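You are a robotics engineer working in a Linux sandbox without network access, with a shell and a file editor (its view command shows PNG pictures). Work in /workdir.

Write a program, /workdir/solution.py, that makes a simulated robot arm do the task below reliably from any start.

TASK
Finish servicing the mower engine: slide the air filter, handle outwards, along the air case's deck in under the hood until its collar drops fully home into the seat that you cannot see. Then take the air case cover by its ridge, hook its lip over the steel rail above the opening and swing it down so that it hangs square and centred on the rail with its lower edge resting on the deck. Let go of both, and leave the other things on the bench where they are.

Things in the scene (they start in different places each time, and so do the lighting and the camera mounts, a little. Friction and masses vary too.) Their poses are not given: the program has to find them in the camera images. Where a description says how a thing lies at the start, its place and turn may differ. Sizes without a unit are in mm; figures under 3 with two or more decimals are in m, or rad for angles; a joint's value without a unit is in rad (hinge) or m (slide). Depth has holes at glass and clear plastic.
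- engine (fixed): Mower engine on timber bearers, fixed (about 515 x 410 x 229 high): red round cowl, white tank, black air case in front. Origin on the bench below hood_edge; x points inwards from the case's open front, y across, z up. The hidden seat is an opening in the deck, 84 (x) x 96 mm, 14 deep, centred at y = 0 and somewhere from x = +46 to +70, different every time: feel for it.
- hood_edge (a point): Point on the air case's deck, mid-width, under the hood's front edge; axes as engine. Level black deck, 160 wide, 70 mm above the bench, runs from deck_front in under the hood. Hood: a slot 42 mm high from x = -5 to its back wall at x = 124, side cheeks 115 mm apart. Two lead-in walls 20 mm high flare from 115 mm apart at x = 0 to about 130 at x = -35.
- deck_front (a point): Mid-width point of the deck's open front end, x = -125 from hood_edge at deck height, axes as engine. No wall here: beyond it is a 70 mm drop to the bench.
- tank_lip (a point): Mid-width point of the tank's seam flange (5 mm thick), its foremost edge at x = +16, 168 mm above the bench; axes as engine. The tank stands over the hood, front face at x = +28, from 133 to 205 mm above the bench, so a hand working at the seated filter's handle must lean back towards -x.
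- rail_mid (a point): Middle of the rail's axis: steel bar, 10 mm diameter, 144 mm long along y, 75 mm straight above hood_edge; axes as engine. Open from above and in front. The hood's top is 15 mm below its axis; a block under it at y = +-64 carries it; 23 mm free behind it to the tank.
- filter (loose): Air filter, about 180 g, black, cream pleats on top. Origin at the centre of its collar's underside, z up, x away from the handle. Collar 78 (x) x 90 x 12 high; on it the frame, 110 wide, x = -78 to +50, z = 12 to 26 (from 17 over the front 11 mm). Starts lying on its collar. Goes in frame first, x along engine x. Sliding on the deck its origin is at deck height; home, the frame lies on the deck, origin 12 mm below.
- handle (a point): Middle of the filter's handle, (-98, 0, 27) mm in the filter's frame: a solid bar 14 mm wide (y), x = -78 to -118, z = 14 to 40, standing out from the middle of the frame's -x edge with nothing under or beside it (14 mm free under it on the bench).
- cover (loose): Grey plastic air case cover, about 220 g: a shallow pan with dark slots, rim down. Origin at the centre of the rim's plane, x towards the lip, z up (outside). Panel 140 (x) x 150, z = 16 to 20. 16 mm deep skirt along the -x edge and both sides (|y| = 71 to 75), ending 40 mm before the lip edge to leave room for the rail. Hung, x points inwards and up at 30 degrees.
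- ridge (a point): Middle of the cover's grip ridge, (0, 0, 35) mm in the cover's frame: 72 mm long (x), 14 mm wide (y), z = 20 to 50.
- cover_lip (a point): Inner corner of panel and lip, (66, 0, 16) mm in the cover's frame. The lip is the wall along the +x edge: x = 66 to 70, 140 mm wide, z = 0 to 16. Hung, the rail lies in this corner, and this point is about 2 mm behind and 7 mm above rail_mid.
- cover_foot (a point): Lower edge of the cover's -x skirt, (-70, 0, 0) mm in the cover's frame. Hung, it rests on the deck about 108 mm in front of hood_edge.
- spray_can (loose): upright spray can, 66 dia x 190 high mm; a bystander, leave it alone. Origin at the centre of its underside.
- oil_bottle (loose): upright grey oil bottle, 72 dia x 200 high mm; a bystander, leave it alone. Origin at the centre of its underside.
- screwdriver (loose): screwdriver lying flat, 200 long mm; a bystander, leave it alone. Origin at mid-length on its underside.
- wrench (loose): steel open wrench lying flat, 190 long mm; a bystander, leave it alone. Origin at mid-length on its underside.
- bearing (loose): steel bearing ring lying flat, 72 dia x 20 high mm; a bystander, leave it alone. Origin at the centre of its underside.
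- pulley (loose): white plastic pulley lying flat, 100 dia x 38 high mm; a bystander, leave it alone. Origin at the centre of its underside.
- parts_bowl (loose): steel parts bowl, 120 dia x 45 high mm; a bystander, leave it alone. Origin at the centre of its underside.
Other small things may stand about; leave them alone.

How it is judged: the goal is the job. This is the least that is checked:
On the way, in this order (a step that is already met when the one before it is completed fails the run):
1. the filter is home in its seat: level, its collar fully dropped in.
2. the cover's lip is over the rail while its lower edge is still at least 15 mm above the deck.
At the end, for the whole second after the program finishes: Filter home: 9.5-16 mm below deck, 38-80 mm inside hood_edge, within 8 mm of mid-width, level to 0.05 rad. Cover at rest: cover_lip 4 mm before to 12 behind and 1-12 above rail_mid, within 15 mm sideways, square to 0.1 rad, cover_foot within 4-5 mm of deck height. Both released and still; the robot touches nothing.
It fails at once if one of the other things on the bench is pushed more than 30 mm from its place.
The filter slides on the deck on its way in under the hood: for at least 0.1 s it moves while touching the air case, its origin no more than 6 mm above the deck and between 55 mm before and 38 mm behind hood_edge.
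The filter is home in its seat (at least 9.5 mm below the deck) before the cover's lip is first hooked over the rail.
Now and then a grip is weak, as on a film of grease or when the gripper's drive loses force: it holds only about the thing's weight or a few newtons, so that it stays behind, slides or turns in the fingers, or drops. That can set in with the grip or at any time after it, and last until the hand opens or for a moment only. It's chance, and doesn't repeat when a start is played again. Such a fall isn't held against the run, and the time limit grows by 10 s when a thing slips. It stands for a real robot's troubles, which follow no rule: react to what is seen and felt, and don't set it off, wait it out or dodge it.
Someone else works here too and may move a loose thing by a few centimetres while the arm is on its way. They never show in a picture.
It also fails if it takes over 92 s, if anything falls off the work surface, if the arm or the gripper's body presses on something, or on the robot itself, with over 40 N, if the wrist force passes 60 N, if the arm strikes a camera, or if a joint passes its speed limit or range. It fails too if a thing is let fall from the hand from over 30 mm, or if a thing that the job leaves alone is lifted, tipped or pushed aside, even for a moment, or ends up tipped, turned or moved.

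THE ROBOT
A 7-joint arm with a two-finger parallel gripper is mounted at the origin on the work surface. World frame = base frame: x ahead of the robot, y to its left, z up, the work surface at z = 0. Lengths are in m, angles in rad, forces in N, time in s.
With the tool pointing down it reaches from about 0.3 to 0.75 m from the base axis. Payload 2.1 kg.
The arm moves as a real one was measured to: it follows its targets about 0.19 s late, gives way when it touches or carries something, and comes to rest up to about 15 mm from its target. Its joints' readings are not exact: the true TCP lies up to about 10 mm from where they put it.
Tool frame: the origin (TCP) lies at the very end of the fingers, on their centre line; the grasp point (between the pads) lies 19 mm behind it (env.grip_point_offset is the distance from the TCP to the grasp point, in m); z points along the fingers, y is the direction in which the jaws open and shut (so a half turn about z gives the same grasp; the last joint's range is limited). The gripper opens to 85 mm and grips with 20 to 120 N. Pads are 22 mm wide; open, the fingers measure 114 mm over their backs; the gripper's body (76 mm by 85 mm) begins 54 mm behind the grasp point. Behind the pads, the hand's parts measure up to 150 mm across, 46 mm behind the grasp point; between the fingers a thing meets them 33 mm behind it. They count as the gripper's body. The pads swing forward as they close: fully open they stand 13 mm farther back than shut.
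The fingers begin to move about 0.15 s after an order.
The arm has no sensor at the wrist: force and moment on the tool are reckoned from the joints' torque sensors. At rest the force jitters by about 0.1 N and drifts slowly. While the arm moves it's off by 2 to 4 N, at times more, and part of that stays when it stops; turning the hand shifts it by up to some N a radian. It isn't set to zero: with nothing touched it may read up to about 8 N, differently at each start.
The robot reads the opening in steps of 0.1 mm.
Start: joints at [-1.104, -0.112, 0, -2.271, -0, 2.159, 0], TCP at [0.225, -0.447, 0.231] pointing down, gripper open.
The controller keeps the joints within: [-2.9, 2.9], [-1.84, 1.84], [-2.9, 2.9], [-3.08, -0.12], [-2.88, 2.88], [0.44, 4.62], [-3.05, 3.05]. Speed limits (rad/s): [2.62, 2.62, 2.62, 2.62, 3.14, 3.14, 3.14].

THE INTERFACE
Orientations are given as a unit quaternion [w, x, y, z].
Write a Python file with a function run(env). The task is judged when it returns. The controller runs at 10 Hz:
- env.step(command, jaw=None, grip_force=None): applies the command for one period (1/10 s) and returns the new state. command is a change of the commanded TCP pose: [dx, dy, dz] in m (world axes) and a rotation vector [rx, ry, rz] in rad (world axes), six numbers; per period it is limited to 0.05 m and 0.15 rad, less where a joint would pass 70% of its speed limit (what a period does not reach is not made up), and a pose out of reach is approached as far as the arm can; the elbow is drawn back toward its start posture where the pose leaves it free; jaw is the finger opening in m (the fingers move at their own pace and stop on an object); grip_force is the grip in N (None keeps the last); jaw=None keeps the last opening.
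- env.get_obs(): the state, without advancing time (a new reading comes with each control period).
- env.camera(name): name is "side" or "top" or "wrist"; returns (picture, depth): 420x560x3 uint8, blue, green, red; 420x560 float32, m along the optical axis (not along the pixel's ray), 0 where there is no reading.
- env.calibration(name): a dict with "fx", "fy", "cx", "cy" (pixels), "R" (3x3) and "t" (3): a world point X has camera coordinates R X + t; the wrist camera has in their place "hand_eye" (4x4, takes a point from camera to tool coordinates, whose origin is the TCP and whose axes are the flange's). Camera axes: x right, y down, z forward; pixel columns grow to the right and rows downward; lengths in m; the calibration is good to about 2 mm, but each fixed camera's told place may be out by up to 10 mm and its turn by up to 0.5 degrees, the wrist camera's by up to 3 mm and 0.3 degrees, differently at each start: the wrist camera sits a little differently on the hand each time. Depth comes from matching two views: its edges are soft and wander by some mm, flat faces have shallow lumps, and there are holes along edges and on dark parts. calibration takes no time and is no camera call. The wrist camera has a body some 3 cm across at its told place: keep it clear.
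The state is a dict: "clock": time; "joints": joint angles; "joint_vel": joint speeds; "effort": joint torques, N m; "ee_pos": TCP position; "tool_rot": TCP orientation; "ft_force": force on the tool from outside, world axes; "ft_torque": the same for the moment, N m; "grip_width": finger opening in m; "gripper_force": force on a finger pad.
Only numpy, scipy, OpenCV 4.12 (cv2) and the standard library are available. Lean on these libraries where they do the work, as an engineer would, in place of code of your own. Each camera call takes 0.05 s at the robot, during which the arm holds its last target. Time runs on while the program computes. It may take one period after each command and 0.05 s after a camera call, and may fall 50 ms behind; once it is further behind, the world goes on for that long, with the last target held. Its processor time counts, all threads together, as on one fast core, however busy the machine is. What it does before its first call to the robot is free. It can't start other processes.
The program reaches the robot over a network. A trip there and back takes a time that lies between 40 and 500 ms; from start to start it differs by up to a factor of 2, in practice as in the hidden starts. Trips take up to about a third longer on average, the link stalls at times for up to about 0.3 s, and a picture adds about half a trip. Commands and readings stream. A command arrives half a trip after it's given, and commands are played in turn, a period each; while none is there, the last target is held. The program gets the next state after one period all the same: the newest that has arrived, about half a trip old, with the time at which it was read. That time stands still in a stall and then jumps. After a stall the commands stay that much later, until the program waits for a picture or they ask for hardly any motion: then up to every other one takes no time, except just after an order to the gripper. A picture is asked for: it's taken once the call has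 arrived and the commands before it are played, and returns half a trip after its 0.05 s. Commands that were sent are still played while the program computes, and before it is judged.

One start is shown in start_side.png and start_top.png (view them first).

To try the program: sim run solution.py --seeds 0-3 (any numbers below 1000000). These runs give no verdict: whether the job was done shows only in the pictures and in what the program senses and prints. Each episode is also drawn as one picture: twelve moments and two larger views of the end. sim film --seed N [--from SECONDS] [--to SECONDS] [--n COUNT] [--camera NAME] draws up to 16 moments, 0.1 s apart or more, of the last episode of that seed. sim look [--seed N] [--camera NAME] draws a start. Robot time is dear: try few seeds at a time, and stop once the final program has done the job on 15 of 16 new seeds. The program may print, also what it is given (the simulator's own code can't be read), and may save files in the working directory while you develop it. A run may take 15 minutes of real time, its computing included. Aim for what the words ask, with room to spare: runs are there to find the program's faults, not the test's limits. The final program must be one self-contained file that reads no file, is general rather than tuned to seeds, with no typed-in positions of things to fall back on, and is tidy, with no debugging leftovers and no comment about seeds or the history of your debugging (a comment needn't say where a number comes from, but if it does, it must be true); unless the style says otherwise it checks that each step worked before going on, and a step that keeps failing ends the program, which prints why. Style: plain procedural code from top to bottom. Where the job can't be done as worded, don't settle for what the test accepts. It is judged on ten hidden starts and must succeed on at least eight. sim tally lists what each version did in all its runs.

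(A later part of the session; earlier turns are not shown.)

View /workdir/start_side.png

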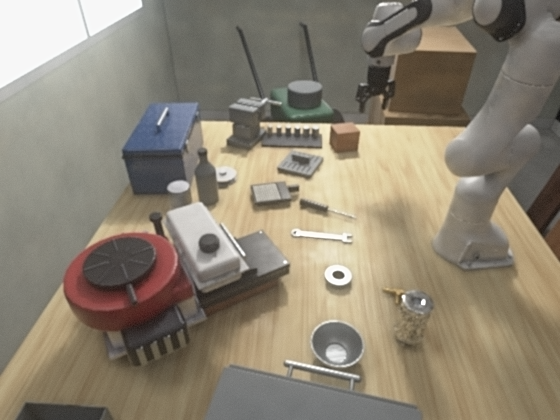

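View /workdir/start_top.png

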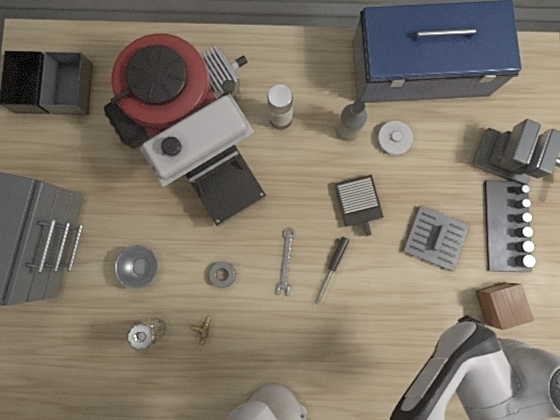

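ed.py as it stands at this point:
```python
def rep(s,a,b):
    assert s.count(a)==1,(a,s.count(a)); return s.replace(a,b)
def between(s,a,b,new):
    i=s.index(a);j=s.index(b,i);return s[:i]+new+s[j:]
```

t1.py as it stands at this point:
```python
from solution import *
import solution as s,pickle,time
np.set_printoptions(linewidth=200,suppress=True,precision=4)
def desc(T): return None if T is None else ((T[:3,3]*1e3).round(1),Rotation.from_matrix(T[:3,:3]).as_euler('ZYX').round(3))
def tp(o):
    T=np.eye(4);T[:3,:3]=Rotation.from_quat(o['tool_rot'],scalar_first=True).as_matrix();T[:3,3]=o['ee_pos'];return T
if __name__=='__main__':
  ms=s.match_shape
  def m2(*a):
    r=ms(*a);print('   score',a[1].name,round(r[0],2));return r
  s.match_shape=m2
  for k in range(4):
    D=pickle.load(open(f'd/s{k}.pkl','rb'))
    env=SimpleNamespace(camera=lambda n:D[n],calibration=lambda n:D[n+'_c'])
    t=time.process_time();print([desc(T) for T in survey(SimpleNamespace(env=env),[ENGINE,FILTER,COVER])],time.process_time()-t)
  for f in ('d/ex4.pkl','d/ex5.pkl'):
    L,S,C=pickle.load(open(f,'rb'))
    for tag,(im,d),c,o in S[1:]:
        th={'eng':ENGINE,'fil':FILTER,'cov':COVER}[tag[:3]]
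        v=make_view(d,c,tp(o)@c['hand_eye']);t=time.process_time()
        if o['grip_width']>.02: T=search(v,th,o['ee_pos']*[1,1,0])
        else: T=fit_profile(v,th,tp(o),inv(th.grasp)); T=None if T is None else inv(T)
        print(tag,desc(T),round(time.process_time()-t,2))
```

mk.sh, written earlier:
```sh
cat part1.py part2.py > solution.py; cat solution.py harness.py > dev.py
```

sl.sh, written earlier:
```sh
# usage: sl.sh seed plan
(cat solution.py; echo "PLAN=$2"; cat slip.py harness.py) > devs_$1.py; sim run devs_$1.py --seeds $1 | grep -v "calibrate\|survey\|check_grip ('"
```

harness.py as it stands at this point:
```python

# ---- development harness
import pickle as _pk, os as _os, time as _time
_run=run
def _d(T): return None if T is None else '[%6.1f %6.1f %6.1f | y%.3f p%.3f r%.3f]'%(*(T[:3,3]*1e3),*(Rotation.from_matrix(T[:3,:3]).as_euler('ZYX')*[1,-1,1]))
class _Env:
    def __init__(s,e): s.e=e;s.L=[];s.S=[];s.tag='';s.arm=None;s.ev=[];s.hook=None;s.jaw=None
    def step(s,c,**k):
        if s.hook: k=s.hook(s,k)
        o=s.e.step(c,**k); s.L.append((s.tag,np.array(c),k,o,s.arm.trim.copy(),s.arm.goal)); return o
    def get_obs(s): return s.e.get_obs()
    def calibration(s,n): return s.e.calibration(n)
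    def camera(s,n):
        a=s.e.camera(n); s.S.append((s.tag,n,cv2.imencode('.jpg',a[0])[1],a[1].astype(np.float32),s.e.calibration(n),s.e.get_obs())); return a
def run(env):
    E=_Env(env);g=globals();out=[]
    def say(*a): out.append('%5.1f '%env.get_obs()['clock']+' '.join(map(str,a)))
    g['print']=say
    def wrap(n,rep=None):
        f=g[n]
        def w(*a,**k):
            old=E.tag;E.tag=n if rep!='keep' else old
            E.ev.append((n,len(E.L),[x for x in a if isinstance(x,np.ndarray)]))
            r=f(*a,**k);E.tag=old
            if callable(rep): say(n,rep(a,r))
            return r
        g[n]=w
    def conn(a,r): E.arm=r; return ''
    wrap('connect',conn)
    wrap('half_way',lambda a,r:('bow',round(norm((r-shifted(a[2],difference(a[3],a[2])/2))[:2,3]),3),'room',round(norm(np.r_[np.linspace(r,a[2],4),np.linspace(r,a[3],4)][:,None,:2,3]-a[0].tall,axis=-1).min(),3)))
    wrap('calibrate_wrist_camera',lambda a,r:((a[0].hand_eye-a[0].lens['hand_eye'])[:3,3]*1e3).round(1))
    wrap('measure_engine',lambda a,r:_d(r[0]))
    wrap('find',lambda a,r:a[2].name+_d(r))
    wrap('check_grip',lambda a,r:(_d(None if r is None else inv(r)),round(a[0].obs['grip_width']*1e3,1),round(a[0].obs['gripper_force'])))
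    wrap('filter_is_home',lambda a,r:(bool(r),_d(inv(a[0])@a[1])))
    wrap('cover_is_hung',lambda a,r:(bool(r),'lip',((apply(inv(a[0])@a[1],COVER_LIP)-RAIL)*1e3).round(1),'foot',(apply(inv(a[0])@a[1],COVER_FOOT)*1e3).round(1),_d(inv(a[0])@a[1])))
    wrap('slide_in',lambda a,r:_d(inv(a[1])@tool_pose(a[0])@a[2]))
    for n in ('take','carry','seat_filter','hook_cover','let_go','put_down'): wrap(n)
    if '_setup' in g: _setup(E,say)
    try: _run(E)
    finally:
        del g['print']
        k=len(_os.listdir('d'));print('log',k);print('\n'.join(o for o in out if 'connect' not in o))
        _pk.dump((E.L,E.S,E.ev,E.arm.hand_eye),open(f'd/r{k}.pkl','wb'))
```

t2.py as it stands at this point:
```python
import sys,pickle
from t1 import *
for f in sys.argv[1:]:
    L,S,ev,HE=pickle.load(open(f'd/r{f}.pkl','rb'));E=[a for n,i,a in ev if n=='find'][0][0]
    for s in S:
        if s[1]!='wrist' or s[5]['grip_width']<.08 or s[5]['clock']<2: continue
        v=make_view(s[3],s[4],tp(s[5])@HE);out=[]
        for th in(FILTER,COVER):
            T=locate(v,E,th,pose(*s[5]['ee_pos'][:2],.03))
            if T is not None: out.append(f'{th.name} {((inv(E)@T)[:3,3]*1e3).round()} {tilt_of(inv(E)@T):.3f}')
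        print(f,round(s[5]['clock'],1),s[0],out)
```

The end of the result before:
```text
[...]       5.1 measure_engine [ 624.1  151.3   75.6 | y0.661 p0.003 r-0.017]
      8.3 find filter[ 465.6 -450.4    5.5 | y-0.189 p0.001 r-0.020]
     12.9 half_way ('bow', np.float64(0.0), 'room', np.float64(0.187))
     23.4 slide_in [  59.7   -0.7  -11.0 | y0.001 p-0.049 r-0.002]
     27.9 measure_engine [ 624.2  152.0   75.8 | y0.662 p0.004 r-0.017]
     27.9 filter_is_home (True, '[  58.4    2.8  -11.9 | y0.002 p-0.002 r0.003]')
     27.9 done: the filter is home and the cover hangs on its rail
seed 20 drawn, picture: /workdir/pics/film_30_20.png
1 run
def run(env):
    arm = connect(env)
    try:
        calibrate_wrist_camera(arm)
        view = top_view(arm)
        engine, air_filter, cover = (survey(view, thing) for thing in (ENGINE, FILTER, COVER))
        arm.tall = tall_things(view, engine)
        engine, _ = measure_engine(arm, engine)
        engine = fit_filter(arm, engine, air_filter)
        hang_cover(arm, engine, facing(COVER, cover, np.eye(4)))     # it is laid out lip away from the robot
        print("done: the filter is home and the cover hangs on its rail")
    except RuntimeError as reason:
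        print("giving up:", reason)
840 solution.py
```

```bash
cd /workdir; sed -n 1,345p solution.py
```

```bash
cd /workdir; sed -n '346,$p' solution.py
```

```text
"""Slide the air filter into its seat, then hang the air case cover on its rail.

Poses are 4x4 matrices, lengths in m, angles in rad.  The top camera says roughly where
things are; the wrist camera measures them, and how they sit in the fingers; the seat,
the rail and the deck are found by feel, with the arm's own give as the spring.
"""
from types import SimpleNamespace

import cv2
import numpy as np
from numpy.linalg import inv, norm
from scipy.optimize import least_squares
from scipy.spatial.transform import Rotation


# ---------------------------------------------------------------- poses

def pose(x=0.0, y=0.0, z=0.0, yaw=0.0, pitch=0.0):
    """A positive pitch raises the x axis."""
    T = np.eye(4)
    T[:3, :3] = Rotation.from_euler("ZY", [yaw, -pitch]).as_matrix()
    T[:3, 3] = x, y, z
    return T


def hand(x, z, lean):
    """Fingers down, jaws across y, the wrist leaning back towards -x."""
    return pose(x, 0, z, pitch=lean) @ np.diag([1.0, -1.0, -1.0, 1.0])


def apply(T, points):
    return np.asarray(points) @ T[:3, :3].T + T[:3, 3]


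def difference(A, B):
    """Shift and rotation vector, in world axes, that take pose B to pose A."""
    turn = Rotation.from_matrix(A[:3, :3] @ B[:3, :3].T).as_rotvec()
    return np.r_[A[:3, 3] - B[:3, 3], turn]


def shifted(T, change):
    out = T.copy()
    out[:3, 3] += change[:3]
    out[:3, :3] = Rotation.from_rotvec(change[3:]).as_matrix() @ T[:3, :3]
    return out


def raised(T, height):
    return pose(z=height) @ T


def yaw_of(T):
    return np.arctan2(T[1, 0], T[0, 0])


def pitch_of(T):
    return np.arctan2(T[2, 0], T[2, 2])


def tilt_of(T):
    return np.arccos(min(T[2, 2], 1.0))


def levelled(T):
    return pose(*T[:3, 3], yaw=yaw_of(T))


# ---------------------------------------------------------------- the things
# face and mark: upward rectangles (x0, x1, half width, z), the large one and a raised one.
# edges: for each of the two, which of its sides (-x, +x, -y, +y) fall away.
# profile: the segments (x0, z0, x1, z1) of the mid-plane that show between the fingers.
# look, hover, grasp: poses of the hand in the thing's frame.  The filter is held at the far
# end of its handle, so a small lean clears rail and tank; a large one brings the arm near
# a singularity over the bench.
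# on_deck: where it can be laid on the deck, in the engine's frame.

DECK_HEIGHT = 0.070
ENGINE = SimpleNamespace(
    name="engine", rest=DECK_HEIGHT,
    face=(-0.125, -0.040, 0.080, 0.0), mark=(0.045, 0.085, 0.060, 0.135),
    edges=((1, 0, 1, 1), (0, 0, 0, 0)),
    look=hand(-0.115, 0.110, 0.33))
FILTER = SimpleNamespace(
    name="filter", rest=0.0,
    face=(-0.078, 0.050, 0.055, 0.026), mark=(-0.118, -0.078, 0.007, 0.040),
    edges=((1, 1, 1, 1), (1, 0, 1, 1)),
    profile=np.array([(-0.118, 0.014, -0.118, 0.040), (-0.118, 0.040, -0.078, 0.040),
                      (-0.078, 0.026, -0.043, 0.026), (-0.043, 0.0246, 0.044, 0.0246)]),
    look=hand(-0.050, 0.140, 0.17), hover=hand(-0.105, 0.070, 0.17),
    grasp=hand(-0.101, 0.023, 0.17), on_deck=pose(-0.080))
COVER = SimpleNamespace(
    name="cover", rest=0.0,
    face=(-0.070, 0.070, 0.075, 0.020), mark=(-0.036, 0.036, 0.007, 0.050),
    edges=((1, 1, 1, 1), (1, 1, 1, 1)),
    profile=np.array([(-0.036, 0.020, -0.036, 0.050), (-0.036, 0.050, 0.036, 0.050),
                      (-0.070, 0.020, -0.036, 0.020)]),
    look=hand(-0.010, 0.140, 0.10), hover=hand(-0.003, 0.080, 0.0),
    grasp=hand(-0.003, 0.028, 0.0), on_deck=pose(-0.105))

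PLEATS = (-0.043, 0.044, 0.048, 0.0246)         # as the wrist camera shows them, just below the frame's top
COLLAR_NOSE = 0.039             # the collar's front edge, x in the filter's frame
SEAT_NEAR, SEAT_FAR = 0.046, 0.070
SEAT_DROP = 0.012
RAIL = np.array([0.0, 0.0, 0.075])              # in the engine's frame
RAIL_HOOKED = np.array([0.061, 0.0, 0.011])     # the rail's axis in the hung cover's frame
COVER_LIP = np.array([0.066, 0.0, 0.016])
COVER_FOOT = np.array([-0.070, 0.0, 0.0])
HOOK_PITCH = np.radians(15)     # leaves the cover's foot 32 mm above the deck

OPEN, AJAR = 0.085, 0.045
GRIP, LOOSE_GRIP = 100.0, 20.0
TRIES = 4
CELL = 0.004                    # grid on which shapes are searched for


# ---------------------------------------------------------------- seeing

def make_view(depth, calibration, camera_pose):
    return SimpleNamespace(
        depth=np.where(depth > 0, depth, np.nan), pose=camera_pose,
        focal=np.array([calibration["fx"], calibration["fy"]]),
        centre=np.array([calibration["cx"], calibration["cy"]]))


def cloud(view, frame, stride):
    """The picture's points in the given frame; NaN where there is no reading."""
    depth = view.depth[::stride, ::stride, None]
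    v, u = np.indices(depth.shape[:2]) * stride
    rays = (np.stack([u, v], -1) - view.centre) / view.focal
    return apply(inv(frame) @ view.pose, np.concatenate([rays * depth, depth], -1))


def probe(view, frame, points):
    """What the camera sees on its lines of sight through the points, in their frame."""
    to_camera = inv(view.pose) @ frame
    local = apply(to_camera, points)
    ahead = np.maximum(local[..., 2:], 1e-3)
    pixel = np.rint(local[..., :2] / ahead * view.focal + view.centre).astype(int)
    inside = np.clip(pixel, 0, np.array(view.depth.shape[::-1]) - 1)
    depth = view.depth[inside[..., 1], inside[..., 0]]
    depth[(inside != pixel).any(-1)] = np.nan
    return apply(inv(to_camera), local / ahead * depth[..., None])


def grid(xs, ys, z):
    x, y = np.meshgrid(xs, ys)
    return np.stack([x, y, np.full_like(x, z)], -1)


def within(points, rect, margin=0.0):
    x, y = points[..., 0], points[..., 1]
    return (x > rect[0] - margin) & (x < rect[1] + margin) & (abs(y) < rect[2] + margin)


def plane_through(points):
    """A frame on the best plane through the points, z up, x nearest the world's x."""
    middle = points.mean(0)
    normal = np.linalg.svd(points - middle, full_matrices=False)[2][2]
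    normal *= np.sign(normal[2])
    y = np.cross(normal, [1.0, 0.0, 0.0])
    y /= norm(y)
    T = np.eye(4)
    T[:3] = np.c_[np.cross(y, normal), y, normal, middle]
    return T


def match_shape(view, thing, base, reach, tolerance):
    """Best place and turn for the thing with its origin on the plane base: (score, pose)."""
    axis = np.arange(-reach, reach, CELL)
    layers = [(abs(probe(view, base, grid(axis, axis, z))[..., 2] - z) < tolerance).astype(np.float32)
              for z in (thing.face[3], thing.mark[3])]
    half = np.arange(-35, 36) * CELL
    best = (-np.inf, None)
    for yaw in np.radians(np.arange(-180, 180, 10)):
        points = apply(pose(yaw=-yaw), grid(half, half, 0.0))
        face, mark = within(points, thing.face), within(points, thing.mark)
        rim = within(points, thing.face, 0.012) & ~face
        rim &= bool(thing.edges[0][1]) | (points[..., 0] < thing.face[1])
        kernels = (face / face.sum() - rim / rim.sum(), 0.5 * mark / mark.sum())
        score = sum(cv2.filter2D(layer, -1, kernel.astype(np.float32), borderType=cv2.BORDER_CONSTANT)
                    for layer, kernel in zip(layers, kernels))
        _, top, _, (i, j) = cv2.minMaxLoc(score)
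        if top > best[0]:
            best = (top, base @ pose(axis[i], axis[j], yaw=yaw))
    return best


def face_points(thing):
    """Sample points on the large face, away from the raised one, and on the raised one."""
    x0, x1, w, z = thing.face
    face = grid(np.arange(x0 + 0.004, x1 - 0.003, 0.004), np.arange(0.005 - w, w - 0.003, 0.005), z).reshape(-1, 3)
    x0, x1, _, z = thing.mark
    mark = grid(np.arange(x0 + 0.004, x1 - 0.003, 0.002), [-0.003, 0.0, 0.003], z).reshape(-1, 3)
    if thing is FILTER:
        face[within(face, PLEATS), 2] = PLEATS[3]
    return face[~within(face, thing.mark, 0.006)], mark


def edge_points(view, thing, T, reach):
    """Where the faces are seen to fall away: points, outward normals, offsets from the model."""
    steps = np.arange(-reach - 0.003, reach + 0.003, 0.0005)
    found = []
    for (x0, x1, w, z), sides in zip((thing.face, thing.mark), thing.edges):
        xs, ys = np.arange(x0 + 0.004, x1 - 0.003, 0.004), np.arange(0.003 - w, w - 0.002, 0.004)
        lines = (([x0], ys, (-1, 0, 0)), ([x1], ys, (1, 0, 0)), (xs, [-w], (0, -1, 0)), (xs, [w], (0, 1, 0)))
        for used, (line_x, line_y, normal) in zip(sides, lines):
            if not used:
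                continue
            line, normal = grid(line_x, line_y, z).reshape(-1, 3), np.array(normal, float)
            seen = probe(view, T, line[:, None] + steps[:, None] * normal)
            on, below = abs(seen[..., 2] - z) < 0.0025, seen[..., 2] - z < -0.0025
            last = np.cumsum(on * 1 - below, 1).argmax(1).clip(5, len(steps) - 7)
            row = np.arange(len(line))
            window = last[:, None] + np.arange(6)
            good = (on[row, last] & (on[row[:, None], window - 5].sum(1) >= 4)
                    & (below[row[:, None], window + 1].sum(1) >= 3))
            points = seen[row, last][good]
            found.append(np.c_[points, np.tile(normal, (len(points), 1)), (points - line[good]) @ normal])
    found = np.concatenate(found)
    return found[:, :3], found[:, 3:6], found[:, 6]


def robust_solve(A, b):
    """Least squares that discounts residuals of more than about a millimetre."""
    weight = np.ones(len(b))
    for _ in range(4):
        x = np.linalg.solve(A.T * weight @ A + 1e-6 * np.eye(3), A.T * weight @ b)
        weight = 1 / (1 + ((b - A @ x) / 0.001) ** 2)
    return x


def refine(view, thing, T):
    """Fit the thing's faces and edges to a wrist picture, from a near guess; None if they don't fit."""
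    def heights(points):
        return (probe(view, T, points) - points)[..., 2]

    face, mark = face_points(thing)
    tops = face if thing is ENGINE else np.r_[face, mark]
    for reach, band in ((0.016, 0.010), (0.008, 0.005), (0.004, 0.003), (0.003, 0.002)):
        height = heights(tops)
        on = abs(height) < band
        if on.sum() < 40:
            return None
        z, roll, pitch = robust_solve(np.c_[np.ones(on.sum()), tops[on, 1], -tops[on, 0]], height[on])
        T = T @ shifted(np.eye(4), np.array([0, 0, z, roll, pitch, 0]))
        points, normals, offsets = edge_points(view, thing, T, reach)
        x, y, yaw = robust_solve(np.c_[normals[:, :2], np.cross(points, normals)[:, 2]], offsets)
        T = T @ pose(x, y, yaw=yaw)
    fits = abs(offsets) < 0.002
    if fits.sum() < 0.75 * len(fits) or any((fits & (normals[:, axis] != 0)).sum() < 8 for axis in (0, 1)):
        return None
    parts = [(thing.face, face)] if thing is ENGINE else [(thing.face, face), (thing.mark, mark)]
    for (x0, x1, w, z), points in parts:
        height, beside = heights(points), heights(grid(np.linspace(x0, x1, 20), [-w - 0.008, w + 0.008], z))
        seen_through = (height < -0.004).sum() >= 0.15 * (abs(height) < 0.003).sum()
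        too_wide = (abs(beside) < 0.002).mean(1).max() > 0.4
        if seen_through or too_wide:
            return None
    return T


def search(view, thing, near):
    """Look for the thing in a wrist picture, on each of the large planes about a point."""
    points = cloud(view, np.eye(4), 7)
    normals = np.cross(points[2:, :-2] - points[:-2, :-2], points[:-2, 2:] - points[:-2, :-2]).reshape(-1, 3)
    points = points[:-2, :-2].reshape(-1, 3)
    normals /= norm(normals, axis=1, keepdims=True)
    keep = (norm(points - near, axis=1) < 0.25) & (points[:, 2] > 0.014) & (abs(normals[:, 2]) > 0.4)
    points, normals = points[keep], normals[keep]
    for _ in range(5):
        if len(points) < 60:
            break
        every = len(points) // 60
        on = abs(normals[::every] @ points.T - (normals * points).sum(1)[::every, None]) < 0.003
        on = on[on.sum(1).argmax()]
        plane = plane_through(points[on])
        score, T = match_shape(view, thing, plane @ pose(z=-thing.face[3]), 0.2, 0.004)
        T = refine(view, thing, T) if score > 0.5 else None
        if T is not None:
            return T
        points, normals = points[~on], normals[~on]
    return None


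def profile_distances(points, segments):
    """Distance of each (x, z) point from each segment."""
    along = segments[:, 2:] - segments[:, :2]
    offset = points[:, None] - segments[:, :2]
    share = ((offset * along).sum(-1) / (along ** 2).sum(-1)).clip(0, 1)
    return norm(offset - share[..., None] * along, axis=-1)


def fit_profile(view, thing, tool, held):
    """The held thing's pose in the tool's frame; None if it is not near the guess held.

    The flat pads leave it free only to slide and turn in their plane.
    """
    points = cloud(view, tool, 2).reshape(-1, 3)
    points = apply(inv(held), points[abs(points[:, 1]) < 0.003])
    points = points[profile_distances(points[:, ::2], thing.profile).min(1) < 0.030]
    if len(points) < 60:
        return None
    pivot = inv(held)[:3, 3] * [1, 0, 1]

    def slip(p):
        return pose(*(pivot + [p[0], 0, p[1]]), pitch=p[2]) @ pose(*-pivot)

    def distances(p):
        return profile_distances(apply(inv(slip(p)), points)[:, ::2], thing.profile)

    p = np.zeros(3)
    for scale in (0.004, 0.0007):
        p = least_squares(lambda p: distances(p).min(1), p + 1e-4, x_scale=(0.01, 0.01, 0.2),
                          loss="cauchy", f_scale=scale, max_nfev=20).x
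    back, top = (distances(p) < 0.0012).sum(0)[:2]
    return held @ slip(p) if back >= 20 and top >= 20 else None


def top_view(arm):
    calibration = arm.env.calibration("top")
    to_camera = np.eye(4)
    to_camera[:3] = np.c_[calibration["R"], calibration["t"]]
    return make_view(cv2.medianBlur(arm.env.camera("top")[1], 3), calibration, inv(to_camera))


def survey(view, thing):
    """The rough pose, from a top picture, of a thing that lies level on the bench."""
    points = cloud(view, np.eye(4), 6).reshape(-1, 3)
    bench = np.eye(4)
    for band in (0.025, 0.010, 0.005):
        bench = plane_through(points[abs(apply(inv(bench), points)[:, 2]) < band])
    score, T = match_shape(view, thing, bench @ pose(z=thing.rest), 0.6, 0.007)
    if score < 0.85:
        raise RuntimeError(f"cannot see the {thing.name} lying the right way up")
    return pose(T[0, 3], T[1, 3], thing.rest, yaw_of(T))


def tall_things(view, engine):
    """Where on the bench, apart from the engine, something stands as high as things are carried."""
    points = cloud(view, np.eye(4), 2).reshape(-1, 3)
    points = points[(points[:, 2] > DECK_HEIGHT + 0.015) & (points[:, 2] < 0.22)]
    x, y, _ = apply(inv(engine), points).T
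    return points[(x < -0.05) | (abs(y) > 0.15), :2]
```

```text
def wrist_view(arm):
    depth = arm.env.camera("wrist")[1]
    arm.obs = arm.env.get_obs()
    return make_view(depth, arm.lens, tool_pose(arm) @ arm.hand_eye)


def calibrate_wrist_camera(arm):
    """Correct the camera's told place with the open pads, whose faces it can see."""
    points = cloud(wrist_view(arm), tool_pose(arm), 1).reshape(-1, 3)
    x, y, z = points[(points[:, 2] > -0.045) & (points[:, 2] < -0.025)].T
    half = arm.obs["grip_width"] / 2
    inner = [y[(abs(x) < 0.006) & (abs(y - side) < 0.006)] for side in (-half, half)]
    flank = x[(abs(x + 0.011) < 0.005) & (abs(abs(y) - half - 0.003) < 0.003)]
    if min(len(flank), *map(len, inner)) > 30:
        arm.hand_eye[:2, 3] -= np.median(flank) + 0.011, np.mean([np.median(side) for side in inner])


# ---------------------------------------------------------------- moving

PERIOD = 0.1
STEERING = 0.15     # share of a sideways error that is trimmed away each period
TRIM_LIMIT = np.array([0.015, 0.015, 0.015, 0.04, 0.04, 0.04])


def tool_pose(arm):
    T = np.eye(4)
    T[:3, :3] = Rotation.from_quat(np.roll(arm.obs["tool_rot"], -1)).as_matrix()
    T[:3, 3] = arm.obs["ee_pos"]
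    return T


def connect(env):
    """The arm's record.  Its command is its goal plus a trim that makes up for its sag."""
    lens = env.calibration("wrist")
    arm = SimpleNamespace(env=env, obs=env.get_obs(), lens=lens, hand_eye=np.array(lens["hand_eye"]),
                          trim=np.zeros(6))
    arm.tare = arm.obs["ft_force"].copy()
    arm.start = arm.goal = arm.command = arm.released = tool_pose(arm)
    return arm


def tick(arm, goal, **gripper):
    command = shifted(goal, arm.trim)
    arm.obs = arm.env.step(difference(command, arm.command), **gripper)
    arm.command, arm.goal = command, goal


def pause(arm, seconds, **gripper):
    for _ in range(round(seconds / PERIOD)):
        tick(arm, arm.goal, **gripper)


def rest(arm):
    """Wait out the arm's lag, then until fresh readings show the hand still."""
    pause(arm, 0.4)
    for _ in range(12):
        before, clock = tool_pose(arm), arm.obs["clock"]
        pause(arm, PERIOD)
        creep = difference(tool_pose(arm), before)
        if arm.obs["clock"] > clock + PERIOD / 2 and norm(creep[:3]) < 0.0006 and norm(creep[3:]) < 0.002:
            break


def settle(arm, tolerance):
    """Come to rest, and correct the trim until the hand is within tolerance of its goal."""
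    rest(arm)
    for _ in range(3):
        error = difference(arm.goal, tool_pose(arm))
        if norm(error[:3]) < tolerance and norm(error[3:]) < 6 * tolerance:
            break
        arm.trim = (arm.trim + error).clip(-TRIM_LIMIT, TRIM_LIMIT)
        rest(arm)


def load(arm):
    """The force on the hand, less what was read when it last stood free."""
    return arm.obs["ft_force"] - arm.tare


def move(arm, goal, speed, limit=18.0, keep=None):
    """Move smoothly to goal; False if stopped by a force over limit, or once keep(arm) fails."""
    start, trim = arm.goal, arm.trim
    limit = max(limit, norm(load(arm)) + 5)
    change = difference(goal, start)
    count = int(max(norm(change[:3]) / speed, norm(change[3:]) / 0.6) / PERIOD) + 3
    for t in np.arange(1, count + 1) / count:
        share = t * t * (3 - 2 * t)
        if norm(change[:3]) > 0.07:
            arm.trim = trim * (1 - share)
        tick(arm, shifted(start, share * change))
        if norm(load(arm)) > limit:
            relax(arm)
            return False
        if keep is not None and not keep(arm):
            return False
    return True


def reach(arm, goal, speed):
    """Bring the hand to rest at goal in free air, making up motion that a joint's speed cap cut off."""
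    for _ in range(TRIES):
        if not move(arm, goal, speed):
            return False
        rest(arm)
        error = difference(goal, tool_pose(arm))
        if norm(error[:3]) < 0.018 and norm(error[3:]) < 0.06:
            arm.tare = arm.obs["ft_force"].copy()
            return True
        arm.goal = arm.command = tool_pose(arm)
        arm.trim, speed = np.zeros(6), speed / 2
    return False


def relax(arm):
    """Stop pressing: bring the command back to where the hand is."""
    arm.goal, arm.trim = arm.command, np.zeros(6)
    move(arm, tool_pose(arm), 0.25, limit=np.inf)


def gripping(arm):
    return 0.008 < arm.obs["grip_width"] < 0.018


def gripping_firmly(arm):
    return gripping(arm) and arm.obs["gripper_force"] > GRIP / 3


def check_grip(arm, view, thing, held):
    """How the thing sits in the hand in this picture; None if gone or slipped too far to use."""
    held = fit_profile(view, thing, tool_pose(arm), held) if gripping(arm) else None
    if held is None:
        return None
    slip = thing.grasp @ held
    shift = apply(slip, thing.grasp[:3, 3]) - thing.grasp[:3, 3]
    return held if abs(pitch_of(slip)) < 0.2 and abs(shift[0]) < 0.02 and abs(shift[2]) < 0.010 else None


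def let_go(arm):
    """Open the fingers and draw them straight back."""
    relax(arm)
    arm.released = tool_pose(arm)
    pause(arm, 0.5, jaw=AJAR)
    move(arm, arm.goal @ pose(z=-0.05), 0.12)
    pause(arm, PERIOD, jaw=OPEN)


# ---------------------------------------------------------------- finding and taking

def travel(arm, engine, goal):
    """Take the empty hand to goal, keeping it above the case and in front of the tank."""
    x, y, z = apply(inv(engine), goal[:3, 3])
    if abs(y) < 0.2:
        goal = engine @ pose(min(0, -0.09 - x), 0, max(0, 0.1 - z)) @ inv(engine) @ goal
    if arm.goal[2, 3] < 0.11:
        move(arm, raised(arm.goal, 0.12 - arm.goal[2, 3]), 0.2)
    if not reach(arm, goal, 0.3):
        raise RuntimeError("the empty hand cannot get to where it is sent")


def facing(thing, T, heading):
    """From above the cover is the same both ways round: take the way that is nearer to heading."""
    if thing is COVER and T[:2, 0] @ heading[:2, 0] < 0:
        return T @ pose(yaw=np.pi)
    return T


def locate(view, engine, thing, guess):
    """The thing's pose in a wrist picture, at the guess or anywhere about it; None if not seen."""
    guesses = [guess]
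    if thing is FILTER:     # under the hood too little of it shows for a free search
        guesses += [engine @ pose(x, 0, -SEAT_DROP / 2) for x in np.arange(SEAT_FAR, 0, -0.015)]
    for start in guesses:
        T = refine(view, thing, start)
        if T is not None:
            return T
    T = search(view, thing, guess[:3, 3])
    return None if T is None else facing(thing, T, guess)


def find(arm, engine, thing, guess):
    """Find the thing with the wrist camera: at the guess, from higher up, then by the top camera."""
    for attempt in range(3):
        if attempt == 2:
            travel(arm, engine, arm.start)
            guess = facing(thing, survey(top_view(arm), thing), guess)
        travel(arm, engine, raised(levelled(guess) @ thing.look, 0.12 * (attempt == 1)))
        T = locate(wrist_view(arm), engine, thing, guess)
        if T is not None:
            return T
    raise RuntimeError(f"cannot make out the {thing.name} from close by")


def measure_engine(arm, guess):
    """Look at the deck from close by; returns the engine's pose and the picture."""
    for _ in range(TRIES):
        travel(arm, guess, guess @ ENGINE.look)
        view = wrist_view(arm)
        engine = refine(view, ENGINE, guess)
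        if engine is not None:
            return engine, view
    raise RuntimeError("cannot make out the air case's deck")


def take(arm, thing, T):
    """Grip the thing seen at T; its pose in the hand, or None with the hand open and clear."""
    for _ in range(TRIES):
        if not reach(arm, T @ thing.hover, 0.15):
            return None
        seen = refine(wrist_view(arm), thing, T)
        if seen is None:
            return None
        moved, T = norm(seen[:3, 3] - T[:3, 3]), seen
        if moved < 0.010:
            break
    pause(arm, PERIOD, jaw=AJAR, grip_force=GRIP)
    if move(arm, T @ pose(z=0.002) @ thing.grasp, 0.06, limit=10.0):
        arm.goal = T @ thing.grasp
        settle(arm, 0.003)
        pause(arm, 0.7, jaw=0.0)
        held = check_grip(arm, wrist_view(arm), thing, inv(thing.grasp))
        if held is not None and gripping_firmly(arm):
            return held
    print(f"no good grip on the {thing.name}")
    let_go(arm)
    return None


def put_down(arm, thing, place):
    """Lay a thing that has slipped flat at place, with a grip loose enough for it to turn back."""
    goal = place @ thing.grasp
    if gripping(arm) and move(arm, raised(goal, max(0, arm.goal[2, 3] - goal[2, 3])), 0.2, keep=gripping):
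        pause(arm, PERIOD, jaw=0.0, grip_force=LOOSE_GRIP)
        move(arm, goal, 0.07, limit=14.0, keep=gripping)
    rest(arm)
    let_go(arm)


def clear_of_case(engine, thing, T):
    """The nearest pose to T from which the thing can rise without catching under the deck."""
    def from_deck(points):
        local = apply(inv(engine), points)[..., :2]
        return local - local.clip((ENGINE.face[0], -ENGINE.face[2]), (np.inf, ENGINE.face[2]))

    x0, x1, w, z = thing.face
    outline = apply(T, grid(np.linspace(x0, x1, 15), np.linspace(-w, w, 15), z))
    x, y = from_deck(T[:3, 3])
    angles = yaw_of(engine) + np.arctan2(y, x) + np.linspace(-1, 1, 9)
    for distance in np.arange(0, 0.06, 0.005):
        shifts = distance * np.c_[np.cos(angles), np.sin(angles), 0 * angles]
        gaps = [norm(from_deck(outline + shift), axis=-1).min() for shift in shifts]
        if max(gaps) > 0.014:
            break
    return pose(*shifts[np.argmax(gaps)]) @ T


def half_way(arm, thing, start, goal):
    """A pose half way to goal, drawn towards the robot as far as is needed to pass the tall things."""
    middle = shifted(start, difference(goal, start) / 2)
    wanted = np.hypot(thing.face[1], thing.face[2]) + 0.03
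    choices = [pose(*(-bow * middle[:2, 3] / norm(middle[:2, 3]))) @ middle for bow in (0, 0.02, 0.04, 0.06)]

    def room(via):
        path = np.r_[np.linspace(via, start, 3, endpoint=False), np.linspace(via, goal, 3, endpoint=False)]
        return norm(path[:, None, :2, 3] - arm.tall, axis=-1).min(initial=wanted)

    return max(choices, key=room)


def carry(arm, engine, thing, held, goal):
    """Lift the thing and bring it to goal above the deck; its pose in the hand, or None if let go."""
    start = tool_pose(arm) @ held
    on_deck = refuge = engine @ thing.on_deck
    if start[2, 3] > DECK_HEIGHT - 0.02:
        route = [start @ pose(z=0.030), goal]
    else:
        clear = clear_of_case(engine, thing, start)
        if not np.allclose(clear, start):
            move(arm, raised(clear, 0.006) @ inv(held), 0.06, keep=gripping_firmly)
        refuge = pose(*clear[:2, 3], engine[2, 3] - DECK_HEIGHT, yaw_of(clear))
        lifted = raised(refuge, DECK_HEIGHT + 0.030)
        route = [raised(clear, 0.025), lifted, half_way(arm, thing, lifted, goal), goal]
    for waypoint in route:
        arrived = gripping_firmly(arm) and move(arm, waypoint @ inv(held), 0.2, keep=gripping_firmly)
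        now_held = check_grip(arm, wrist_view(arm), thing, held) if arrived else None
        if now_held is None:
            print(f"the {thing.name} is slipping")
            over_deck = norm((tool_pose(arm) @ held - on_deck)[:2, 3]) < 0.07
            put_down(arm, thing, on_deck if over_deck else refuge)
            return None
        held = now_held
    return held


# ---------------------------------------------------------------- the filter

NOSE_DOWN = -0.05
MOUTH = -0.045      # with its origin past this x, the filter's front is between the cheeks


def filter_is_home(engine, T):
    local = inv(engine) @ T
    x, y, z = local[:3, 3]
    return (SEAT_NEAR - 0.007 < x < SEAT_FAR + 0.007 and abs(y) < 0.007
            and z < -SEAT_DROP + 0.002 and tilt_of(local) < 0.04)


def nose_at(x, height):
    """The filter, nose down, with its origin at x and its collar's front edge at height."""
    return pose(x, 0, height - COLLAR_NOSE * np.sin(NOSE_DOWN), pitch=NOSE_DOWN)


def slide_in(arm, engine, held, x, side):
    """Slide the filter inwards from x, nose down and side off the middle, until it stops.

    The heights asked for lie below the deck, so that the arm's give holds the collar on it.
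    """
    track = [x] * 3
    while x < SEAT_FAR + 0.04 and gripping_firmly(arm):
        x += 0.005 if MOUTH < track[-1] and x < SEAT_NEAR - 0.01 else 0.0035
        height = np.interp(x, (-0.09, -0.05, -0.01, 0.05), (0.005, -0.008, -0.009, -0.016))
        tick(arm, engine @ pose(y=side) @ nose_at(x, height) @ inv(held))
        felt = inv(engine) @ tool_pose(arm) @ held
        track.append(felt[0, 3])
        if track[-1] < MOUTH and side == 0:
            arm.trim[:3] -= STEERING * felt[1, 3] * engine[:3, 1]
            arm.trim[5] -= STEERING * yaw_of(felt)
        push = -load(arm) @ engine[:3, 0]
        stalled = track[-1] - track[-3] < 0.001 and x - track[-1] > 0.015
        if push > 20 or (stalled and push > 6):
            break


def seat_filter(arm, engine, held):
    """Slide the filter in until its collar meets the seat's far wall, and press it home."""
    def aim(T):
        return engine @ T @ inv(held)

    def felt():
        return apply(inv(engine) @ tool_pose(arm), held[:3, 3])

    x, side = felt()[0], 0.0
    if x < MOUTH:
        if x > -0.095:
            move(arm, aim(nose_at(-0.11, 0.008)), 0.08, keep=gripping)
        x = -0.09
        move(arm, aim(nose_at(x, 0.005)), 0.06, keep=gripping)
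        settle(arm, 0.003)
        arm.tare = arm.obs["ft_force"].copy()
    for _ in range(TRIES):
        slide_in(arm, engine, held, x, side)
        x, y, _ = felt()
        if x > MOUTH or not gripping_firmly(arm):
            break
        print("a corner of the filter has caught on a cheek; stepping aside")
        x, side = -0.09, y + 0.0025 * np.sign(y - side)     # further the way the lead-in wall pushed it
        move(arm, aim(pose(y=side) @ nose_at(x, 0.005)), 0.08, limit=35.0, keep=gripping)
        rest(arm)
    if x < SEAT_NEAR - 0.015 or not gripping_firmly(arm):
        rest(arm)
        return
    move(arm, aim(pose(x, 0, -SEAT_DROP - 0.009, pitch=NOSE_DOWN / 3)), 0.06, keep=gripping)
    rest(arm)

    # If it has ridden over the seat, draw it back until it drops.
    view = wrist_view(arm)
    deck, now_held = refine(view, ENGINE, engine), check_grip(arm, view, FILTER, held)
    if deck is None or now_held is None:
        return
    if (inv(deck) @ tool_pose(arm) @ now_held)[2, 3] > -SEAT_DROP / 2:
        print("the filter has not dropped; drawing it back")
        level = felt()[2]
        while felt()[2] > level - SEAT_DROP / 2 and x > SEAT_NEAR - 0.025 and gripping(arm):
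            x -= 0.002
            tick(arm, aim(pose(x, 0, -SEAT_DROP - 0.006)))


def fit_filter(arm, engine, guess):
    """Get the filter home; returns the engine's pose as last measured."""
    seen = None
    for _ in range(TRIES):
        guess, seen = find(arm, engine, FILTER, guess) if seen is None else seen, None
        held = take(arm, FILTER, guess)
        if held is None:
            continue
        x, y, z = apply(inv(engine), guess[:3, 3])
        if x < -0.11 or abs(y) > 0.04 or z < -0.02:
            held = carry(arm, engine, FILTER, held, engine @ pose(-0.105, 0, 0.030))
        if held is None:
            guess = arm.released @ inv(FILTER.grasp)
            continue
        seat_filter(arm, engine, held)
        let_go(arm)
        guess = arm.released @ held
        engine, view = measure_engine(arm, engine)
        seen = locate(view, engine, FILTER, guess)
        if seen is not None and filter_is_home(engine, seen):
            return engine
        print("the filter is not home yet")
    raise RuntimeError("could not seat the filter")


# ---------------------------------------------------------------- the cover

def cover_is_hung(engine, T):
    local = inv(engine) @ T
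    x, y, z = apply(local, COVER_LIP) - RAIL
    return (-0.002 < x < 0.008 and abs(y) < 0.010 and 0.003 < z < 0.011
            and abs(apply(local, COVER_FOOT)[2]) < 0.003 and abs(yaw_of(local)) < 0.06)


def on_rail(gap, lift):
    """The cover at its hooking pitch, with a gap between lip and rail and lifted off the rail."""
    return pose(*RAIL, pitch=HOOK_PITCH) @ pose(*(np.array([gap, 0, lift]) - RAIL_HOOKED))


def hook_cover(arm, engine, held):
    """Lower the lip behind the rail, draw it back against it and swing the cover down on to the deck.

    True if the lip was felt to go over the rail.  Negative gaps and lifts press on the rail.
    """
    def aim(T):
        return engine @ T @ inv(held)

    def felt(point):
        return apply(inv(engine) @ tool_pose(arm) @ held, point)

    def tick_centred(T):
        arm.trim[:3] -= STEERING * felt(np.zeros(3))[1] * engine[:3, 1]
        tick(arm, aim(T))

    for gap in (0.007, 0.012, 0.002):
        move(arm, aim(on_rail(gap, 0.025)), 0.05, keep=gripping)
        settle(arm, 0.0025)
        arm.tare = arm.obs["ft_force"].copy()
        move(arm, aim(on_rail(gap, -0.006)), 0.035, keep=gripping)
        rest(arm)
        if not gripping(arm):
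            return False
        now_held = check_grip(arm, wrist_view(arm), COVER, held)
        held = held if now_held is None else now_held
        hooked = felt(RAIL_HOOKED)[2] < RAIL[2] + 0.009
        if hooked:
            break

    inwards = (engine @ pose(pitch=HOOK_PITCH))[:3, 0]
    while hooked and load(arm) @ inwards < 3.0 and gap > -0.021:
        gap -= 0.002
        tick_centred(on_rail(gap, -0.004))
    rest(arm)

    pivot = felt(RAIL_HOOKED)
    foot = felt(COVER_FOOT) - pivot
    swing = np.arcsin(pivot[2] / norm(foot)) + np.arcsin(foot[2] / norm(foot))
    pressed = pose(*-pivot) @ inv(engine) @ arm.goal @ held
    for turn in np.linspace(0, swing, 15):
        tick_centred(pose(*pivot, pitch=turn) @ pressed)
    rest(arm)
    return hooked


def hang_cover(arm, engine, guess):
    seen = None
    for _ in range(TRIES):
        guess, seen = find(arm, engine, COVER, guess) if seen is None else seen, None
        held = take(arm, COVER, guess)
        if held is None:
            continue
        held = carry(arm, engine, COVER, held, engine @ on_rail(0.007, 0.055))
        if held is None:
            guess = arm.released @ inv(COVER.grasp)
            continue
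        hooked = hook_cover(arm, engine, held)
        let_go(arm)
        guess = arm.released @ held
        travel(arm, engine, engine @ pose(z=0.03) @ ENGINE.look)
        seen = locate(wrist_view(arm), engine, COVER, guess)
        if hooked and seen is not None and cover_is_hung(engine, seen):
            return
        print("the cover does not hang right yet")
    raise RuntimeError("could not hang the cover")


def run(env):
    arm = connect(env)
    try:
        calibrate_wrist_camera(arm)
        view = top_view(arm)
        engine, air_filter, cover = (survey(view, thing) for thing in (ENGINE, FILTER, COVER))
        arm.tall = tall_things(view, engine)
        engine, _ = measure_engine(arm, engine)
        engine = fit_filter(arm, engine, air_filter)
        hang_cover(arm, engine, facing(COVER, cover, np.eye(4)))     # it is laid out lip away from the robot
        print("done: the filter is home and the cover hangs on its rail")
    except RuntimeError as reason:
        print("giving up:", reason)
```

```bash
cd /workdir; python3 - <<'E'
from ed import *
s=open('solution.py').read()
s=s.replace("def reach(arm","def arrive(arm").replace("not reach(arm","not arrive(arm")
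s=rep(s,"x, y, z = points[(points[:, 2] > -0.045)","x, y, _ = points[(points[:, 2] > -0.045)")
s=rep(s,"""    for _ in range(TRIES):
        travel(arm, guess, guess @ ENGINE.look)
        view = wrist_view(arm)
        engine = refine(view, ENGINE, guess)
""","""    travel(arm, guess, guess @ ENGINE.look)
    for _ in range(TRIES):
        view = wrist_view(arm)
        engine = locate(view, guess, ENGINE, guess)
""")
s=rep(s,"""            over_deck = norm((tool_pose(arm) @ held - on_deck)[:2, 3]) < 0.07
            put_down(arm, thing, on_deck if over_deck else refuge)
""","""            over_deck = norm((tool_pose(arm) @ held - on_deck)[:2, 3]) < 0.07
            dangling = arrived and thing is FILTER      # turned unnoticed: its nose may be below the deck
            put_down(arm, thing, on_deck if over_deck and not dangling else refuge)
""")
for n in("FILTER","COVER"):
    s=rep(s,f"        guess, seen = find(arm, engine, {n}, guess) if seen is None else seen, None\n",f"        guess = find(arm, engine, {n}, guess) if seen is None else seen\n        seen = None\n")
s=rep(s,"""        move(arm, aim(on_rail(gap, 0.025)), 0.05, keep=gripping)
        settle(arm, 0.0025)
        arm.tare = arm.obs["ft_force"].copy()
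        move(arm, aim(on_rail(gap, -0.006)), 0.035, keep=gripping)
        rest(arm)
""","""        move(arm, aim(on_rail(gap, 0.025)), 0.05, keep=gripping)
        if gripping(arm):
            settle(arm, 0.0025)
            arm.tare = arm.obs["ft_force"].copy()
            move(arm, aim(on_rail(gap, -0.006)), 0.035, keep=gripping)
        rest(arm)
""")
s=rep(s,"""filter_is_home(engine, seen):
""","""filter_is_home(engine, seen):
            x, _, z = 1000 * apply(inv(engine), seen[:3, 3])
            print(f"the filter is home, {x:.0f} mm under the hood and {-z:.1f} mm below the deck")
""")
s=rep(s,"""cover_is_hung(engine, seen):
""","""cover_is_hung(engine, seen):
            x, y, z = 1000 * (apply(inv(engine) @ seen, COVER_LIP) - RAIL)
            print(f"the cover hangs with its lip {x:.1f} mm behind, {z:.1f} mm above and {y:.1f} mm left of mid-rail")
""")
s=rep(s,"""        print("done: the filter is home and the cover hangs on its rail")\n""","")
s=rep(s,"def hang_cover(arm, engine, guess):\n","def hang_cover(arm, engine, guess):\n    \"\"\"Get the cover hung, taking it up again as long as the picture shows that it is not.\"\"\"\n")
open('solution.py','w').write(s)
E
rm part1.py part2.py; echo "cat solution.py harness.py > dev.py" > mk.sh; sh mk.sh
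cat > over.py <<'E'

_si=slide_in
def slide_in(arm,engine,held,x,side): return _si(arm,engine@pose(z=.017),held,x,side)
def hang_cover(*a): pass
E
cat solution.py over.py harness.py > devb.py; sim run devb.py --seeds 21 | grep -v "check_grip ('"; sh sl.sh 22 "[('carry',0,33,None,.0139),('carry',2,36,None,.0139)]"
```

```text
seed 21: ran (30.27 s, 0.82 s of it while the program computed)
  peaks (forces smoothed over 0.04 s; joint_speed as a share of its limit): {'wrist_N': 15.4, 'joint_speed': 0.27}
  printed:
    log 30
      0.1 calibrate_wrist_camera [1.3 0.8 0. ]
      4.8 measure_engine [ 662.9  231.2   75.9 | y0.500 p0.008 r-0.011]
      6.5 find filter[ 579.2  -51.9    4.7 | y0.344 p0.001 r-0.016]
     12.2 half_way ('bow', np.float64(0.06), 'room', np.float64(0.038))
     21.8 slide_in [  70.9    0.6    1.8 | y0.002 p-0.064 r0.008]
     23.3 the filter has not dropped; drawing it back
     28.9 measure_engine [ 663.0  231.6   76.2 | y0.501 p0.009 r-0.010]
     28.9 filter_is_home (True, '[  58.1   -3.4  -12.0 | y-0.005 p-0.002 r-0.002]')
     28.9 the filter is home, 58 mm under the hood and 12.0 mm below the deck
seed 21 drawn, picture: /workdir/pics/film_31_21.png
1 run
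seed 22: ran (53.44 s, 3.07 s of it while the program computed)
  peaks (forces smoothed over 0.04 s; joint_speed as a share of its limit): {'wrist_N': 32.33, 'joint_speed': 0.35}
  printed:
    log 31
      5.5 measure_engine [ 655.9   93.6   72.4 | y0.712 p-0.005 r-0.015]
      8.1 find filter[ 477.0 -298.9    3.3 | y-0.238 p0.003 r-0.014]
     12.7 half_way ('bow', np.float64(0.0), 'room', np.float64(0.192))
     16.6 EMULATED SLIP ('carry', 0, 33, None, 0.0139)
     18.1 slide_in [ -89.9    0.5    7.3 | y0.001 p-0.049 r0.000]
     22.5 measure_engine [ 585.8 -186.1   26.4 | y-1.697 p0.013 r0.009]
     22.5 filter_is_home (False, '[-216.6  -26.4   49.7 | y2.411 p-0.002 r-0.002]')
     22.5 the filter is not home yet
     30.7 the filter is slipping
     36.2 find filter[ 611.4    2.0   75.8 | y-0.620 p0.034 r0.021]
     44.8 EMULATED SLIP ('carry', 2, 36, None, 0.0139)
     46.4 slide_in [ -91.2    2.7   20.9 | y0.002 p-0.056 r0.005]
     52.1 giving up: cannot make out the air case's deck
seed 22 drawn, picture: /workdir/pics/film_32_22.png
1 run
```

```bash
cd /workdir; python3 - <<'E'
from ed import *
s=open('solution.py').read()
s=between(s,"def measure_engine","def take",'''def measure_engine(arm, rough):
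    """The engine's exact pose, from a close look at its bare deck."""
    travel(arm, rough, rough @ ENGINE.look)
    view = wrist_view(arm)
    for yaw in (0.0, 0.07, -0.07):
        engine = refine(view, ENGINE, rough @ pose(yaw=yaw))
        if engine is not None:
            return engine
    raise RuntimeError("cannot make out the air case's deck")


''')
s=rep(s,"""        engine, view = measure_engine(arm, engine)
        seen = locate(view, engine, FILTER, guess)
""","""        travel(arm, engine, engine @ ENGINE.look)
        view = wrist_view(arm)
        deck = refine(view, ENGINE, engine)
        engine = engine if deck is None else deck       # the filter may be hiding the deck's edges
        seen = locate(view, engine, FILTER, guess)
""")
s=rep(s,"engine, _ = measure_engine(arm, engine)","engine = measure_engine(arm, engine)")
s=between(s,"    points = cloud(view, np.eye(4), 2).reshape(-1, 3)\n    points = points[(points[:, 2] > DECK","    x, y, _ = apply(inv(engine), points).T",'''    points = cloud(view, np.eye(4), 2)
    tall = (points[..., 2] > DECK_HEIGHT + 0.020) & (points[..., 2] < 0.22)
    points = points[binary_opening(tall, np.ones((2, 2)))]
''')
s=rep(s,"from scipy.optimize","from scipy.ndimage import binary_opening\nfrom scipy.optimize")
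open('solution.py','w').write(s)
s=open('harness.py').read();s=rep(s,"lambda a,r:_d(r[0])","lambda a,r:_d(r)");open('harness.py','w').write(s)
E
sh mk.sh; cat > t3.py <<'E'
from t1 import *
for f in range(15,32):
    L,S,ev,HE=pickle.load(open(f'd/r{f}.pkl','rb'));s=S[1]
    v=top_view(SimpleNamespace(env=SimpleNamespace(camera=lambda n:(0,s[3]),calibration=lambda n:s[4])))
    E=[a for n,i,a in ev if n=='measure_engine'][0][0];t=tall_things(v,E)
    print(f,len(t),norm(t-apply(E,[-.1,0,0])[:2],axis=1).min().round(3),end=' | ')
E
python3 t3.py; echo; sh sl.sh 22 "[('carry',0,33,None,.0139),('carry',1,36,None,.0139)]"; sh sl.sh 23 "[('carry',0,29,None,.0139),('carry',2,30,None,.0139)]"
```

```text
15 5731 0.279 | 16 5550 0.249 | 17 5308 0.249 | 18 5210 0.198 | 19 5436 0.224 | 20 5436 0.224 | 21 5784 0.266 | 22 5458 0.233 | 23 5639 0.21 | 24 5770 0.198 | 25 5778 0.183 | 26 5189 0.267 | 27 5436 0.24 | 28 5784 0.266 | 29 5721 0.214 | 30 5921 0.28 | 31 5756 0.2 | 
seed 22: ran (61.83 s, 0.9 s of it while the program computed)
  peaks (forces smoothed over 0.04 s; joint_speed as a share of its limit): {'wrist_N': 14.01, 'joint_speed': 0.32}
  printed:
    log 32
      5.5 measure_engine [ 655.9   93.7   72.5 | y0.712 p-0.005 r-0.016]
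      8.2 find filter[ 476.7 -299.1    3.3 | y-0.240 p0.004 r-0.015]
     12.8 half_way ('bow', np.float64(0.0), 'room', np.float64(0.192))
     16.7 EMULATED SLIP ('carry', 0, 33, None, 0.0139)
     18.2 slide_in [ -89.9    0.6    7.3 | y0.002 p-0.049 r0.000]
     21.9 filter_is_home (False, '[ -92.5   -0.6    0.2 | y0.002 p-0.001 r-0.001]')
     21.9 the filter is not home yet
     33.2 slide_in [  61.3    1.6   -9.2 | y0.001 p-0.058 r0.009]
     37.6 filter_is_home (True, '[  59.5   -1.9  -12.2 | y-0.004 p-0.007 r-0.000]')
     37.6 the filter is home, 59 mm under the hood and 12.2 mm below the deck
     40.0 find cover[ 602.7 -138.9    4.0 | y-0.130 p0.008 r-0.016]
     45.5 half_way ('bow', np.float64(0.0), 'room', np.float64(0.142))
     49.6 EMULATED SLIP ('carry', 1, 36, None, 0.0139)
     60.5 cover_is_hung (True, 'lip', array([1.2, 2.1, 6.8]), 'foot', array([-1.085e+02,  1.000e+00, -1.000e-01]), '[ -47.9    1.6   34.9 | y0.009 p0.523 r-0.005]')
     60.5 the cover hangs with its lip 1.2 mm behind, 6.8 mm above and 2.1 mm left of mid-rail
seed 22 drawn, picture: /workdir/pics/film_33_22.png
1 run
seed 23: ran (87.09 s, 1.57 s of it while the program computed)
  peaks (forces smoothed over 0.04 s; joint_speed as a share of its limit): {'wrist_N': 13.47, 'joint_speed': 0.31}; upsets: ['filter was moved 27 mm at 2.3 s']
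  printed:
    log 33
      4.7 measure_engine [ 616.3  239.6   78.4 | y0.507 p0.011 r-0.010]
      7.4 find filter[ 519.6 -216.4    6.3 | y0.244 p0.001 r-0.014]
     11.9 half_way ('bow', np.float64(0.0), 'room', np.float64(0.218))
     15.3 EMULATED SLIP ('carry', 0, 29, None, 0.0139)
     15.6 the filter is slipping
     23.6 find filter[ 519.2 -200.8   26.4 | y0.237 p0.000 r-0.016]
     28.0 half_way ('bow', np.float64(0.0), 'room', np.float64(0.22))
     38.0 slide_in [  64.3    1.1  -12.0 | y0.000 p-0.056 r0.006]
     42.9 filter_is_home (True, '[  64.4    1.1  -11.7 | y-0.000 p0.001 r-0.001]')
     42.9 the filter is home, 64 mm under the hood and 11.7 mm below the deck
     46.7 find cover[ 550.4 -261.1   11.0 | y0.254 p0.006 r-0.022]
     53.1 half_way ('bow', np.float64(0.0), 'room', np.float64(0.187))
     56.6 EMULATED SLIP ('carry', 2, 30, None, 0.0139)
     56.9 the cover is slipping
     65.7 find cover[ 549.5 -258.8    7.0 | y0.254 p-0.000 r-0.018]
     70.4 half_way ('bow', np.float64(0.0), 'room', np.float64(0.187))
     85.7 cover_is_hung (True, 'lip', array([ 1.6, -0.3,  6.9]), 'foot', array([-108.2,   -1.3,    0. ]), '[ -47.6   -0.8   35.0 | y0.008 p0.523 r-0.004]')
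     85.7 the cover hangs with its lip 1.6 mm behind, 6.9 mm above and -0.3 mm left of mid-rail
seed 23 drawn, picture: /workdir/pics/film_34_23.png
1 run
```

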